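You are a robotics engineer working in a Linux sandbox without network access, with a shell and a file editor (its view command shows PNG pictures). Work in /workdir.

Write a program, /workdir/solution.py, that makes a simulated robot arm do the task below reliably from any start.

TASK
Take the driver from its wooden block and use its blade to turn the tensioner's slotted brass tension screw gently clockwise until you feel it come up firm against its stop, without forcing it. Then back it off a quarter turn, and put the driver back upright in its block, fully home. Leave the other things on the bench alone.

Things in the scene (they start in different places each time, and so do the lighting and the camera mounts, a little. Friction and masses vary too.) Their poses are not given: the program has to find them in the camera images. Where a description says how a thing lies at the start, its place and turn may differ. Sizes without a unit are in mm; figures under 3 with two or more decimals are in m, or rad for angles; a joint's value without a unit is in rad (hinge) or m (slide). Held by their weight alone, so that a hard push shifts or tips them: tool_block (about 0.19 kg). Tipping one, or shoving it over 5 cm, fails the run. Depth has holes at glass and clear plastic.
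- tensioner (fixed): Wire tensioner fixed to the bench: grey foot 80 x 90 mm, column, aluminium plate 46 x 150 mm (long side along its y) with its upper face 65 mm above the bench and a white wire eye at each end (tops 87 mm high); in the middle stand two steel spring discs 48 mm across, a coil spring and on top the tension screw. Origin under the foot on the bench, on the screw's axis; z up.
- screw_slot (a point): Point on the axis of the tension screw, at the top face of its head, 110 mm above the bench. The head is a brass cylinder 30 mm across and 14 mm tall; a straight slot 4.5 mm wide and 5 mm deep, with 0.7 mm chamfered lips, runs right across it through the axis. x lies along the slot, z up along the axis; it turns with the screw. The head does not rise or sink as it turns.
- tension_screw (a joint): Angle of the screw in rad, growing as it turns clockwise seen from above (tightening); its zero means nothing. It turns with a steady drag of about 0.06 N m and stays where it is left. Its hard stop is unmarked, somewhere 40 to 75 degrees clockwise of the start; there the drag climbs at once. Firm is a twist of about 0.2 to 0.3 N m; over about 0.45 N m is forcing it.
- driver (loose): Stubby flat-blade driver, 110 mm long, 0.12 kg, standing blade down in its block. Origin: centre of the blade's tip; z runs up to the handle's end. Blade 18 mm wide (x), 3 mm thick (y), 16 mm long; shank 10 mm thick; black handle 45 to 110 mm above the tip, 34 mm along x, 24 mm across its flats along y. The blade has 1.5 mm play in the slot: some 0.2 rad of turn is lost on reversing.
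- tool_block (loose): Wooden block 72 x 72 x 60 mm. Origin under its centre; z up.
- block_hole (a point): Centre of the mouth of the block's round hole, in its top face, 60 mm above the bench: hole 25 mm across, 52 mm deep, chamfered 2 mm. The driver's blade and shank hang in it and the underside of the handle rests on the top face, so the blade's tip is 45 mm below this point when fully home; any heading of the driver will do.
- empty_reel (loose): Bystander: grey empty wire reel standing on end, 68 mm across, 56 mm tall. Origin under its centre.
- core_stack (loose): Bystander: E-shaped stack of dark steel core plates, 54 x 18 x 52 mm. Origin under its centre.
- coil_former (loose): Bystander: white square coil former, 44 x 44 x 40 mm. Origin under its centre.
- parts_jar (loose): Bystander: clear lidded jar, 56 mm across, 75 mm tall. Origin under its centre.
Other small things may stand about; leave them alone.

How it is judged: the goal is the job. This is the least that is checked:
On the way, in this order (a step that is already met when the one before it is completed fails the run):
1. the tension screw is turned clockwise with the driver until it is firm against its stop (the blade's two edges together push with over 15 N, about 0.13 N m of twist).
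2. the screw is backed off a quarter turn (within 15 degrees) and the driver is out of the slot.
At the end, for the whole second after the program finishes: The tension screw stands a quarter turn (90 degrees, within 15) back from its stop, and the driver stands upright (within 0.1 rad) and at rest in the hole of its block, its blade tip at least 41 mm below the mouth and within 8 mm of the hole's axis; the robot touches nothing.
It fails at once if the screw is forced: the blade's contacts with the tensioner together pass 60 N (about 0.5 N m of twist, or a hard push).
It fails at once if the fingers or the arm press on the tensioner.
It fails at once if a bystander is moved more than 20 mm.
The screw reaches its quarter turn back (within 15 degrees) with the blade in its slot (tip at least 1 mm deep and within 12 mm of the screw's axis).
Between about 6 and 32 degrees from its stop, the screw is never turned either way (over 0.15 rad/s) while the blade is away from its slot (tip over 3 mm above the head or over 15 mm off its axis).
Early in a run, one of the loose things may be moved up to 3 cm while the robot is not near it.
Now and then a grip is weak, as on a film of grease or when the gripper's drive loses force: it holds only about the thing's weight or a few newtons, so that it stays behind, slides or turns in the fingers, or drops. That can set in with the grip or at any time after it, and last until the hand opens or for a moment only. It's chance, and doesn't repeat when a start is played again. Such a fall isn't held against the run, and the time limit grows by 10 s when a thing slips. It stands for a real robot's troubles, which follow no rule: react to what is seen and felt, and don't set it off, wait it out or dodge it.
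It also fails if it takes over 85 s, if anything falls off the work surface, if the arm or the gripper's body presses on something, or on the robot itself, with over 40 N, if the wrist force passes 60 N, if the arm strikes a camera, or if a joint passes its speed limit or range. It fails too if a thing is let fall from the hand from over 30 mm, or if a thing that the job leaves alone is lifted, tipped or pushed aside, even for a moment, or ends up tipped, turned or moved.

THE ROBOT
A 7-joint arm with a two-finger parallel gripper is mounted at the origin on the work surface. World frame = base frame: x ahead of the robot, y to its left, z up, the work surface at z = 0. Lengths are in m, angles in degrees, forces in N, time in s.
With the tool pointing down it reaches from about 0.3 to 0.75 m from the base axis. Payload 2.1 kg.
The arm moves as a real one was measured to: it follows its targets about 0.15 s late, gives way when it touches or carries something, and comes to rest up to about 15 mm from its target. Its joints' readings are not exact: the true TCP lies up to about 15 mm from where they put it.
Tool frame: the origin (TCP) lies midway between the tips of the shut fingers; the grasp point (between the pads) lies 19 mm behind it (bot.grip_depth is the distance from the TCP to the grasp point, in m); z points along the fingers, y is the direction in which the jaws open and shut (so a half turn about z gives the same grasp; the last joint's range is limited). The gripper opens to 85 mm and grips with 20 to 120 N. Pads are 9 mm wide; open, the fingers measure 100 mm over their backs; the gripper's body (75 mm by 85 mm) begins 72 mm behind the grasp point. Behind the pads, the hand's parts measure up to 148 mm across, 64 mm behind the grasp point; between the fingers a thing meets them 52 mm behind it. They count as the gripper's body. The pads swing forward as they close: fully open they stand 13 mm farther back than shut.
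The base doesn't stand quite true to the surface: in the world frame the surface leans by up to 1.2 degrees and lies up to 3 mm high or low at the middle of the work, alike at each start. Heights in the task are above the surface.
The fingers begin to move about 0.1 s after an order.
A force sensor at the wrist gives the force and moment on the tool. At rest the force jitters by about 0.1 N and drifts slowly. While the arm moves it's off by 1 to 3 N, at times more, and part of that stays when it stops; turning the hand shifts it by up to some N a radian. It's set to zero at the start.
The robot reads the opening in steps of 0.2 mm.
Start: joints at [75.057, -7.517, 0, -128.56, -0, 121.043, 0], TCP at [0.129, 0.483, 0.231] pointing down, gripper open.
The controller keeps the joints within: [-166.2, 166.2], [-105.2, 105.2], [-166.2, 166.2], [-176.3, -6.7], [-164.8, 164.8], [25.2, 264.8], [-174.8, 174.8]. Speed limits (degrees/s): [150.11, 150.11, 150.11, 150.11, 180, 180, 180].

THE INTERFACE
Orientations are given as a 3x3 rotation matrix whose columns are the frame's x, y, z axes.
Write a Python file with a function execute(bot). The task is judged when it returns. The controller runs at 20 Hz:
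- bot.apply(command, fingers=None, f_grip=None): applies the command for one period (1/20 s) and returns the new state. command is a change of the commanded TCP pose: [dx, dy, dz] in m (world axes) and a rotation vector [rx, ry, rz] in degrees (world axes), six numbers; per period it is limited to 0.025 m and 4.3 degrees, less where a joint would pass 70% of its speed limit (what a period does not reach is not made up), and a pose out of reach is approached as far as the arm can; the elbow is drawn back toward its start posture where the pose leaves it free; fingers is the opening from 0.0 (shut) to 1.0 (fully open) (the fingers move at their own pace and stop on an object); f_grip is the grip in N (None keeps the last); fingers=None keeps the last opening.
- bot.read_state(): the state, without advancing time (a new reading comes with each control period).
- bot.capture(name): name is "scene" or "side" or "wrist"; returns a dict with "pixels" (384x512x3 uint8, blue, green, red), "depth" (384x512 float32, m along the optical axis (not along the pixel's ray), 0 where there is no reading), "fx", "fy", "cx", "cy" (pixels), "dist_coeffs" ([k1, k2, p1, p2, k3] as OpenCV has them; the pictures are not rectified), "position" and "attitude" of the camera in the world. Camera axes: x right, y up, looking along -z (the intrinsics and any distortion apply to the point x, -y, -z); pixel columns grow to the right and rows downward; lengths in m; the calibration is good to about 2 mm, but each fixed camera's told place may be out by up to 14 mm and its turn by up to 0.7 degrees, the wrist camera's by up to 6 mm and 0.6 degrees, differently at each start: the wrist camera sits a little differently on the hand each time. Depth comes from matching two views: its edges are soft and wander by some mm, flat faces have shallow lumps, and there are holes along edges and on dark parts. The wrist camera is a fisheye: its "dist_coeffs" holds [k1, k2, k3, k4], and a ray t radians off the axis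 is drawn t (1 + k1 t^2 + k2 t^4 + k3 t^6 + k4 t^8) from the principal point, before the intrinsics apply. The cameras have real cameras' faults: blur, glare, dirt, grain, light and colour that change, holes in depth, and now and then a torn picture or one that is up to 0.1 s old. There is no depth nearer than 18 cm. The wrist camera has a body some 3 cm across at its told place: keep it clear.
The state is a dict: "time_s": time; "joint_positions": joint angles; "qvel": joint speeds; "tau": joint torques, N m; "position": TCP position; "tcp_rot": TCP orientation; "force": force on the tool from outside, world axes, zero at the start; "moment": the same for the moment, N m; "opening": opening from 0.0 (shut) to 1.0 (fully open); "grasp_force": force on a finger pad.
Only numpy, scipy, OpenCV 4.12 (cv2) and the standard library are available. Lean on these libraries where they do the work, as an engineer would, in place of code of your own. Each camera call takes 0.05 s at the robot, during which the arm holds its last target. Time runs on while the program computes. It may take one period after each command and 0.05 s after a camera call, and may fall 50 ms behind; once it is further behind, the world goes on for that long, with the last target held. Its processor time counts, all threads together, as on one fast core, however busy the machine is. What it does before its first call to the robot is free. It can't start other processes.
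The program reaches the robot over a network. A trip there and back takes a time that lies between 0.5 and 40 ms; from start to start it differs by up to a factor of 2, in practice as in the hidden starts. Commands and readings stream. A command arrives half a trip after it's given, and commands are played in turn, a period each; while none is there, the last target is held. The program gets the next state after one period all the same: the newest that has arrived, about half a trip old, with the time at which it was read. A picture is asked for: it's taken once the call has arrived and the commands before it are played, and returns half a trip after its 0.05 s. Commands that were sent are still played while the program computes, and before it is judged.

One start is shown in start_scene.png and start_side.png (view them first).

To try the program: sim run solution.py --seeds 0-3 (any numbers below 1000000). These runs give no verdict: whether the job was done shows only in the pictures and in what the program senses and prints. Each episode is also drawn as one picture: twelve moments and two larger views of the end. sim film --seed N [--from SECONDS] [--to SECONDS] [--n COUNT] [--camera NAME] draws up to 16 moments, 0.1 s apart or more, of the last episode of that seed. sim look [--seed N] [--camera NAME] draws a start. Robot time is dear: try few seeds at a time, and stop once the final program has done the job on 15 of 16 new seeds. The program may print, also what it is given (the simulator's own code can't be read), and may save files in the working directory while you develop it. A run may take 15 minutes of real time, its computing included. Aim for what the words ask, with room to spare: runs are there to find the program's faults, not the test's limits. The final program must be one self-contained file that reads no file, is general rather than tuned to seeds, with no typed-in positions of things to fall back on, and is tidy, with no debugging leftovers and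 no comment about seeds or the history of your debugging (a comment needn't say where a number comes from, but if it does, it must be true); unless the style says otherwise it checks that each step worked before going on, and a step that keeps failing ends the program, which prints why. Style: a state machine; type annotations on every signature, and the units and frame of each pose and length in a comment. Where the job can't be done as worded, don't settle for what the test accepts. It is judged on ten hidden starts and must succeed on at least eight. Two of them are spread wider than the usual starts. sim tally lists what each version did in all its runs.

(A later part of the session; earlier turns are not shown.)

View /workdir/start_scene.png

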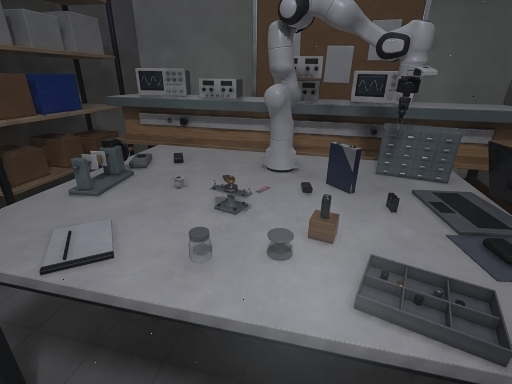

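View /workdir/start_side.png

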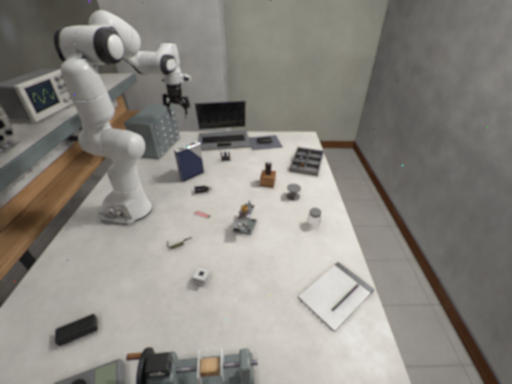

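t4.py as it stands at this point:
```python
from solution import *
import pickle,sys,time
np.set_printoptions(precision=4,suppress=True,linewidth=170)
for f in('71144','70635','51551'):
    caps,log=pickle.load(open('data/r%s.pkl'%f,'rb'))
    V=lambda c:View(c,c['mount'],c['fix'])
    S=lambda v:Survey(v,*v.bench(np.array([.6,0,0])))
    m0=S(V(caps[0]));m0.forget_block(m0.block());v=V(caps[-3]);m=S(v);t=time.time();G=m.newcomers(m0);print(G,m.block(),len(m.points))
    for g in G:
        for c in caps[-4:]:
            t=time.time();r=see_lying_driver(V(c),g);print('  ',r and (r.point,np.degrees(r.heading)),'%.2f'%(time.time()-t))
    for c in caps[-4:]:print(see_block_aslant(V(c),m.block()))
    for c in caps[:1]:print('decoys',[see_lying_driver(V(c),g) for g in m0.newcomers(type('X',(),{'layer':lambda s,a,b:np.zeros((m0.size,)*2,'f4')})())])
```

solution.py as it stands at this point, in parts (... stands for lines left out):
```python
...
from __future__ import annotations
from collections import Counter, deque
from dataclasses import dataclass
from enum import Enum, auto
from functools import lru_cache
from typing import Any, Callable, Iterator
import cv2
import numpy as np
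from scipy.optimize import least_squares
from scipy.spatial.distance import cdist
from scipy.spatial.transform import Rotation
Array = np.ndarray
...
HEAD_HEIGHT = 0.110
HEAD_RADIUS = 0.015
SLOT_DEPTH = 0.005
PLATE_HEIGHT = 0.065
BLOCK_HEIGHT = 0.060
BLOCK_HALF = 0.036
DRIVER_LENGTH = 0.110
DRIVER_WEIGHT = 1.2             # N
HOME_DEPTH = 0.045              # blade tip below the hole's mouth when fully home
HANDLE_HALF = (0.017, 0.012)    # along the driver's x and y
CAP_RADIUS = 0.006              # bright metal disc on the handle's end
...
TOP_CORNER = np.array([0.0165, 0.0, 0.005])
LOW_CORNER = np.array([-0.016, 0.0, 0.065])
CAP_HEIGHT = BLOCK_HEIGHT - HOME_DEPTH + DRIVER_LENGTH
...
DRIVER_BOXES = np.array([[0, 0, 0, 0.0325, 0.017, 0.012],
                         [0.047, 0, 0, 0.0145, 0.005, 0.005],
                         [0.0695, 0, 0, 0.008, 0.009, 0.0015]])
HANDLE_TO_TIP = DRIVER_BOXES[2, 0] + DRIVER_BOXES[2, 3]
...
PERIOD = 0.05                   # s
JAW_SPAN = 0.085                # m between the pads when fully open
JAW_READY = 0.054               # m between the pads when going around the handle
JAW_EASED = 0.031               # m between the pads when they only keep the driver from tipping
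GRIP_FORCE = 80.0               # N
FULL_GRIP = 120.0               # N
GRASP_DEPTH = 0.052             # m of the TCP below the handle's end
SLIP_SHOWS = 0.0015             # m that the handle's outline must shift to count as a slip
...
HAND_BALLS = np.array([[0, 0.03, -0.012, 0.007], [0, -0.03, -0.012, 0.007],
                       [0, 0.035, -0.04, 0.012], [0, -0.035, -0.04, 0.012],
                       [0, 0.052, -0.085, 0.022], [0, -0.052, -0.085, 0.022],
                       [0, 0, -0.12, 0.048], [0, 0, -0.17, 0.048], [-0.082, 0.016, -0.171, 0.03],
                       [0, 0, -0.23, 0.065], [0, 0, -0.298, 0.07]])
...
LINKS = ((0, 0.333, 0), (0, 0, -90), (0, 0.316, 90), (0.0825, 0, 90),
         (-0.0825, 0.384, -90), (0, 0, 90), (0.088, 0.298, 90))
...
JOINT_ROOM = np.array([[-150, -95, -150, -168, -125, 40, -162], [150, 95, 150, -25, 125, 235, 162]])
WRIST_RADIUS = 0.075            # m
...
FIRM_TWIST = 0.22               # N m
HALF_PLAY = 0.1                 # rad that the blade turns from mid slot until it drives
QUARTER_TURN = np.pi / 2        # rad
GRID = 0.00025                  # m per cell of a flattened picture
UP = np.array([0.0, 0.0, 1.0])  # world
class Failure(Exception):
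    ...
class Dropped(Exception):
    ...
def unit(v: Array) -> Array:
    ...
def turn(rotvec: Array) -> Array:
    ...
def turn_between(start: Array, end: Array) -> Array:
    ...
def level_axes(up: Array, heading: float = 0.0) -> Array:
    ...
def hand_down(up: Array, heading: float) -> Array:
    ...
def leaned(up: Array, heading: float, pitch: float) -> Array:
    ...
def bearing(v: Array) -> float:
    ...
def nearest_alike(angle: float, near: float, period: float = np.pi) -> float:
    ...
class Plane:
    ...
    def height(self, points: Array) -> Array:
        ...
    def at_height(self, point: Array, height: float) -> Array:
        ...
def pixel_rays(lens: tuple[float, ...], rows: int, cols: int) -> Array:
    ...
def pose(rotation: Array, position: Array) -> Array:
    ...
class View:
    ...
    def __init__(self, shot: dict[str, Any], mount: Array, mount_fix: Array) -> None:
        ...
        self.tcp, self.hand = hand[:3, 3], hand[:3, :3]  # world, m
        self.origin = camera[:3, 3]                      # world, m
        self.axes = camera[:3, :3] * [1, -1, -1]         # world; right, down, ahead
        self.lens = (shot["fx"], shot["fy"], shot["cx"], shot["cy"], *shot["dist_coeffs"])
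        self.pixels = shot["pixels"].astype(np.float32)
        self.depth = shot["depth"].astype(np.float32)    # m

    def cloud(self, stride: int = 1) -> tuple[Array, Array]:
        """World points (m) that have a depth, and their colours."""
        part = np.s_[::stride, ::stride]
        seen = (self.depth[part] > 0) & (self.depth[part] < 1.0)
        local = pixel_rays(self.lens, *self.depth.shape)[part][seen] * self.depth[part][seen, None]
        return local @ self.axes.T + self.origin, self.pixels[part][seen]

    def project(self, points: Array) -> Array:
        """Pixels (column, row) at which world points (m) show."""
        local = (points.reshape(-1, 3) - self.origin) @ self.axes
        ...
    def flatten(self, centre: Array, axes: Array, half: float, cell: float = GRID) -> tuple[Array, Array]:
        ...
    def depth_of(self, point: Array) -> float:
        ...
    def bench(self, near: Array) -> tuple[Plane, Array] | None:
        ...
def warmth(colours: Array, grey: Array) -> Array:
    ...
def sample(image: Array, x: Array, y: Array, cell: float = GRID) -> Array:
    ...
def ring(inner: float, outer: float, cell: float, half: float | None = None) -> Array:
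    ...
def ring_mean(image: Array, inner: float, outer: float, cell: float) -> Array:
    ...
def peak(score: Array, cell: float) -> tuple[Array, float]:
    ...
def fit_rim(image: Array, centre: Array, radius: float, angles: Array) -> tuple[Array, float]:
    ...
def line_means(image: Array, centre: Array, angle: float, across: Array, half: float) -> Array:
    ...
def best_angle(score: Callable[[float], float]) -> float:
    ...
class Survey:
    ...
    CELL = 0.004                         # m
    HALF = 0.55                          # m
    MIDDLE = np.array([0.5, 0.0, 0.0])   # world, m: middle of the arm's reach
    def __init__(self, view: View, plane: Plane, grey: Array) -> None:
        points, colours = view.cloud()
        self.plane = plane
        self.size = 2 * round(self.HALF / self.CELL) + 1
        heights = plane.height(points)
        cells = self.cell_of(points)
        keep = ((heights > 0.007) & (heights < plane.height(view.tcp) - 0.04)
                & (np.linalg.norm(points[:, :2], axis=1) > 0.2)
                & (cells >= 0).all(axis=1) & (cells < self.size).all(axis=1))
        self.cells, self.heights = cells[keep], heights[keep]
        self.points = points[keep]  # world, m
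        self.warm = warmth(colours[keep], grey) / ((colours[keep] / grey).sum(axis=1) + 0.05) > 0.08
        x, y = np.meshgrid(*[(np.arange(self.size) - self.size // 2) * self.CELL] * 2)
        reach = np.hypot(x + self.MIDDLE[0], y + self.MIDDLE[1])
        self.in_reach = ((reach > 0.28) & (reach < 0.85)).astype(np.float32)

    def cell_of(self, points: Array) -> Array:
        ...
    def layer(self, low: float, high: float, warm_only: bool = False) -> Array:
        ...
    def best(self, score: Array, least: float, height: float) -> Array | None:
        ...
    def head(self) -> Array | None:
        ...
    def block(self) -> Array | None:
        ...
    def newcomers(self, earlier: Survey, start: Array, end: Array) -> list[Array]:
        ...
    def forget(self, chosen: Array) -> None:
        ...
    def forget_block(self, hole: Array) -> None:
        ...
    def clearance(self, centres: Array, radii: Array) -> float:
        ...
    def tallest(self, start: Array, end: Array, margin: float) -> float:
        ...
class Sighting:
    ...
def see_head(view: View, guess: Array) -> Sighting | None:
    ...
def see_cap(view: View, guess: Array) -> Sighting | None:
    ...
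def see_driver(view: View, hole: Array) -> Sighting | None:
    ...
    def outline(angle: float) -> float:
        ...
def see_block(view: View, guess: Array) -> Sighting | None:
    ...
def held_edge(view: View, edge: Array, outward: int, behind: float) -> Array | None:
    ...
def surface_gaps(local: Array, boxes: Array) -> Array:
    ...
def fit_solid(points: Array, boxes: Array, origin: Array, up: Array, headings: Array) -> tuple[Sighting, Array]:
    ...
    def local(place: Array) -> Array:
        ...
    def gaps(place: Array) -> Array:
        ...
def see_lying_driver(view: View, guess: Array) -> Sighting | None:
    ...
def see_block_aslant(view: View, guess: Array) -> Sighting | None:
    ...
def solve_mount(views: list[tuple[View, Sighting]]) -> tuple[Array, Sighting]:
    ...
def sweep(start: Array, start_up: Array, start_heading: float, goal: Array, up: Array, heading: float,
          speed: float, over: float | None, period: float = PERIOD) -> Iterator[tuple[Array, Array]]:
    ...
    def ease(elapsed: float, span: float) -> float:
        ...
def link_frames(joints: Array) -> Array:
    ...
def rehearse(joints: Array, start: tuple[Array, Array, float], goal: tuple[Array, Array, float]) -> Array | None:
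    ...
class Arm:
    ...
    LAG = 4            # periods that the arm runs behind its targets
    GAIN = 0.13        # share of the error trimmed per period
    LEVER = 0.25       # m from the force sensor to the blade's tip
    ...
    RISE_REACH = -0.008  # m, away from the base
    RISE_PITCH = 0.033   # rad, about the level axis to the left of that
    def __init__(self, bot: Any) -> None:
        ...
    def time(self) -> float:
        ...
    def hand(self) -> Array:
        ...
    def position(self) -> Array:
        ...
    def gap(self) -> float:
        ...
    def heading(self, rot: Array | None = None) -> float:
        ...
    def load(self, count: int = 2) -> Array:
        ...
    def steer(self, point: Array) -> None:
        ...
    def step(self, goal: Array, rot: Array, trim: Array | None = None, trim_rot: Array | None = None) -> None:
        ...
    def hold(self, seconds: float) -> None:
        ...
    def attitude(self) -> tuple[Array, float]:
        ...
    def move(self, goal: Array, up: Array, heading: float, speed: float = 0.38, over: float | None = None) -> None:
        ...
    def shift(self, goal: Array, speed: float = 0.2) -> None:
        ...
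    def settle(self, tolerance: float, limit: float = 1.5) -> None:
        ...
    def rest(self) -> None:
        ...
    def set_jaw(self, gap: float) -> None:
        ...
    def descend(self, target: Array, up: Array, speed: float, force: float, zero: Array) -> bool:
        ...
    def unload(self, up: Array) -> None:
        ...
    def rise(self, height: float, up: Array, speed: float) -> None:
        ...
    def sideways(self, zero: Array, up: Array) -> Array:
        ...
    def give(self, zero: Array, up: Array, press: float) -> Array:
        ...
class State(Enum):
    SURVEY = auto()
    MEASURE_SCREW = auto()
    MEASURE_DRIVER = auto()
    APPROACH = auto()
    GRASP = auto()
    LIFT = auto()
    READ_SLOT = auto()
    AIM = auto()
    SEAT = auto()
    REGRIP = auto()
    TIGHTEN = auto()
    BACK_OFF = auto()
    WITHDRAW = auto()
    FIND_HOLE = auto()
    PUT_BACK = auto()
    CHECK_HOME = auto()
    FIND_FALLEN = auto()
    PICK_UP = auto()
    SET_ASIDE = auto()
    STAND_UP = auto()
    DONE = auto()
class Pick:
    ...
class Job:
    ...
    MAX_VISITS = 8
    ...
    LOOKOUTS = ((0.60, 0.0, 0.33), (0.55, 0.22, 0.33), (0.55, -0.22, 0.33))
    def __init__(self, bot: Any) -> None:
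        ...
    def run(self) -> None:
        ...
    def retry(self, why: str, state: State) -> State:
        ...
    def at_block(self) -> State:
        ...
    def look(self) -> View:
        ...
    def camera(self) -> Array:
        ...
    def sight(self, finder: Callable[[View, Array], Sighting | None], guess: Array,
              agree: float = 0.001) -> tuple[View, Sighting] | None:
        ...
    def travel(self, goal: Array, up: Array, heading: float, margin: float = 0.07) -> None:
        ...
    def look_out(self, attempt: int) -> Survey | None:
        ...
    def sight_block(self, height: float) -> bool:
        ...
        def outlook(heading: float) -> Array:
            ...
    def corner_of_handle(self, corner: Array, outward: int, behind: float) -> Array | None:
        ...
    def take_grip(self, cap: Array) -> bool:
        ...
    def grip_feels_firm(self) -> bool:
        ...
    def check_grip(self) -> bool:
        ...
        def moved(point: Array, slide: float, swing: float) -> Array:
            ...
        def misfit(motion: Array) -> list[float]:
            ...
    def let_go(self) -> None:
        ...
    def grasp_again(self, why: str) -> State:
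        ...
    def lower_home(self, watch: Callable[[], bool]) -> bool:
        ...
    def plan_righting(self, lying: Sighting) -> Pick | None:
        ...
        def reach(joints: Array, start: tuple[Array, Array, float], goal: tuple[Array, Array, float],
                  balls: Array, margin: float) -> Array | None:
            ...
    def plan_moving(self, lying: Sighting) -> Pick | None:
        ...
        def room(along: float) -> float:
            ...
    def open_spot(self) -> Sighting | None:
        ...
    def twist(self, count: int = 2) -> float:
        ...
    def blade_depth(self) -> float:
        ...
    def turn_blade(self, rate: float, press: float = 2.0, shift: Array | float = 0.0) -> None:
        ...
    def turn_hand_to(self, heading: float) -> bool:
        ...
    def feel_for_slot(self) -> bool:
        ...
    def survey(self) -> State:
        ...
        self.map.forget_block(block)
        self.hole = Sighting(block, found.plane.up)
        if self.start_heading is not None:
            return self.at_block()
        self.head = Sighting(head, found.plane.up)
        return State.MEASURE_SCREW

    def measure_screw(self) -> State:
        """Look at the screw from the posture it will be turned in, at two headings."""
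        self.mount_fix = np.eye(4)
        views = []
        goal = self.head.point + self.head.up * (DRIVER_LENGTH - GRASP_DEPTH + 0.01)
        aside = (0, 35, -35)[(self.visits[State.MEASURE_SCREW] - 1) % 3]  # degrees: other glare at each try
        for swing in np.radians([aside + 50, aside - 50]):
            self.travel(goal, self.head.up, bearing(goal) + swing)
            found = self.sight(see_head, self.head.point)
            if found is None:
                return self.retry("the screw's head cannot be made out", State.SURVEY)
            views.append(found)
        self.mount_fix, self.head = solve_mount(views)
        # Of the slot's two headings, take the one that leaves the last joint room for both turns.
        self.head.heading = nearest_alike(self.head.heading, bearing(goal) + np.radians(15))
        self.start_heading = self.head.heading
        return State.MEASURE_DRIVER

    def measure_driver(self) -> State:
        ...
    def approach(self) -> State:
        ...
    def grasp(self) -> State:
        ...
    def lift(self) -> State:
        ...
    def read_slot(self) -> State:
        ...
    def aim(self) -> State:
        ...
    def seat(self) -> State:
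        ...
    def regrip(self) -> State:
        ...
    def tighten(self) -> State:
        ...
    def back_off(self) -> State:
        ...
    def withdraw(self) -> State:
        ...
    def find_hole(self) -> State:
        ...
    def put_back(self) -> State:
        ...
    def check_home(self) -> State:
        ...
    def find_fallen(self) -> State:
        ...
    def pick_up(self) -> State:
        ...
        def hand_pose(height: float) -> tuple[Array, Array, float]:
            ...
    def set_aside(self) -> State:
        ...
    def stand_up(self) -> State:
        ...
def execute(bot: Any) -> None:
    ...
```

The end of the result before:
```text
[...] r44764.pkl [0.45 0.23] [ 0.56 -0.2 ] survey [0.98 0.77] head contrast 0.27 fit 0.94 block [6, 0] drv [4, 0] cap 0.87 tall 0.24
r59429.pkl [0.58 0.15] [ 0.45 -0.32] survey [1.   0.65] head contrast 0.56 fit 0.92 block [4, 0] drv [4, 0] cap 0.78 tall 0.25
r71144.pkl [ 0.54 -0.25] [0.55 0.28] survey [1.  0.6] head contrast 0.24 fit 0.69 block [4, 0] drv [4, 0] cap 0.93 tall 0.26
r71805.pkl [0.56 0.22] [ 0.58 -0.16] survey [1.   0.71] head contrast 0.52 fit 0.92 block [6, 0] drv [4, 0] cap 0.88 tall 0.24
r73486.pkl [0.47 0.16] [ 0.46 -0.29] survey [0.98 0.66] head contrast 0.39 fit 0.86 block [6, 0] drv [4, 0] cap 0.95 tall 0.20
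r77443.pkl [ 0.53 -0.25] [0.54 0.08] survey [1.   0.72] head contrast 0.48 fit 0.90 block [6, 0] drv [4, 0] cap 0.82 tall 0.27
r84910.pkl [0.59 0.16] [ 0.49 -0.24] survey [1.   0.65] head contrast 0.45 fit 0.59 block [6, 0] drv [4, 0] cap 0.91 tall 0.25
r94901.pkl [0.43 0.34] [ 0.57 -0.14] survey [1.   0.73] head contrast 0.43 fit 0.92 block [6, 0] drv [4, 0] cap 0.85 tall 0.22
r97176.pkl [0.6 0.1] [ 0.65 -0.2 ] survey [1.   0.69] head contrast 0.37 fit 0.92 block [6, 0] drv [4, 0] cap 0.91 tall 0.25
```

```bash
cd /workdir; python3 - <<'E'
exec(open('ed.py').read())
rep('''    def cloud(self, stride: int = 1) -> tuple[Array, Array]:
        """World points (m) that have a depth, and their colours."""
        part = np.s_[::stride, ::stride]
        seen = (self.depth[part] > 0) & (self.depth[part] < 1.0)
''','''    def cloud(self, stride: int = 1, step: float = np.inf) -> tuple[Array, Array]:
        """World points (m) that have a depth, and their colours.

        Points are left out where the depth around them jumps by more than `step` (m).
        """
        part = np.s_[::stride, ::stride]
        known = np.where(self.depth > 0, self.depth, np.float32(9))
        jump = cv2.dilate(self.depth, None) - cv2.erode(known, None)
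        seen = ((known < 1.0) & (jump < step))[part]
''')
rep("        points, colours = view.cloud()\n        self.plane = plane","        points, colours = view.cloud(step=0.03)  # soft depth edges would pass for things in the air\n        self.plane = plane")
save()
E
cat > t9.py <<'E'
import solution
from solution import *
import pickle
rows=[[],[],[]]
_c=View.cloud
for f in('22627','29972','38442','71144'):
    caps,log=pickle.load(open('data/r%s.pkl'%f,'rb'));v=View(caps[0],caps[0]['mount'],caps[0]['fix'])
    for k in(0,1):
        View.cloud=_c if k else lambda s,stride=1,step=0:_c(s,stride)
        m=Survey(v,*v.bench(np.array([.6,0,0])));h=np.zeros((m.size,)*2);np.maximum.at(h,(m.cells[:,0],m.cells[:,1]),m.heights)
        o=cv2.applyColorMap((h/.28*255).astype('u1'),cv2.COLORMAP_TURBO);rows[k].append(cv2.resize(o[70:230,40:240],(500,400),interpolation=0))
F=[];_f=solution.fit_rim
def fr(*a): r=_f(*a);F.append((r[1],a[0],r[0]));return r
solution.fit_rim=fr
for f in('17824','71144','84910','29972'):
    caps,log=pickle.load(open('data/r%s.pkl'%f,'rb'));R=[]
    for c in caps:
        if c['tag'] in('measure_screw','read_slot'):
            v=View(c,c['mount'],c['fix']);see_head(v,c['ctx']['head']);pl=v.bench(c['ctx']['head'])[0];R.append((F[-1][0],c['tag'],v.flatten(pl.at_height(c['ctx']['head'],.11),level_axes(pl.up),.05)[0],F[-1][2]))
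    q,t,im,ce=min(R,key=lambda r:r[0]);im=(255*(np.clip(im,0,255)/255)**.6).astype('u1');cv2.circle(im,tuple((ce/GRID+200).round().astype(int).tolist()),60,(0,255,0));im=cv2.resize(im[100:300,75:325],(500,400));cv2.putText(im,'%s %.2f'%(t,q),(5,20),0,.7,(0,255,0),2);rows[2].append(im)
cv2.imwrite('a.png',np.vstack([np.hstack(r) for r in rows]))
E
python3 t9.py
```

View /workdir/a.png

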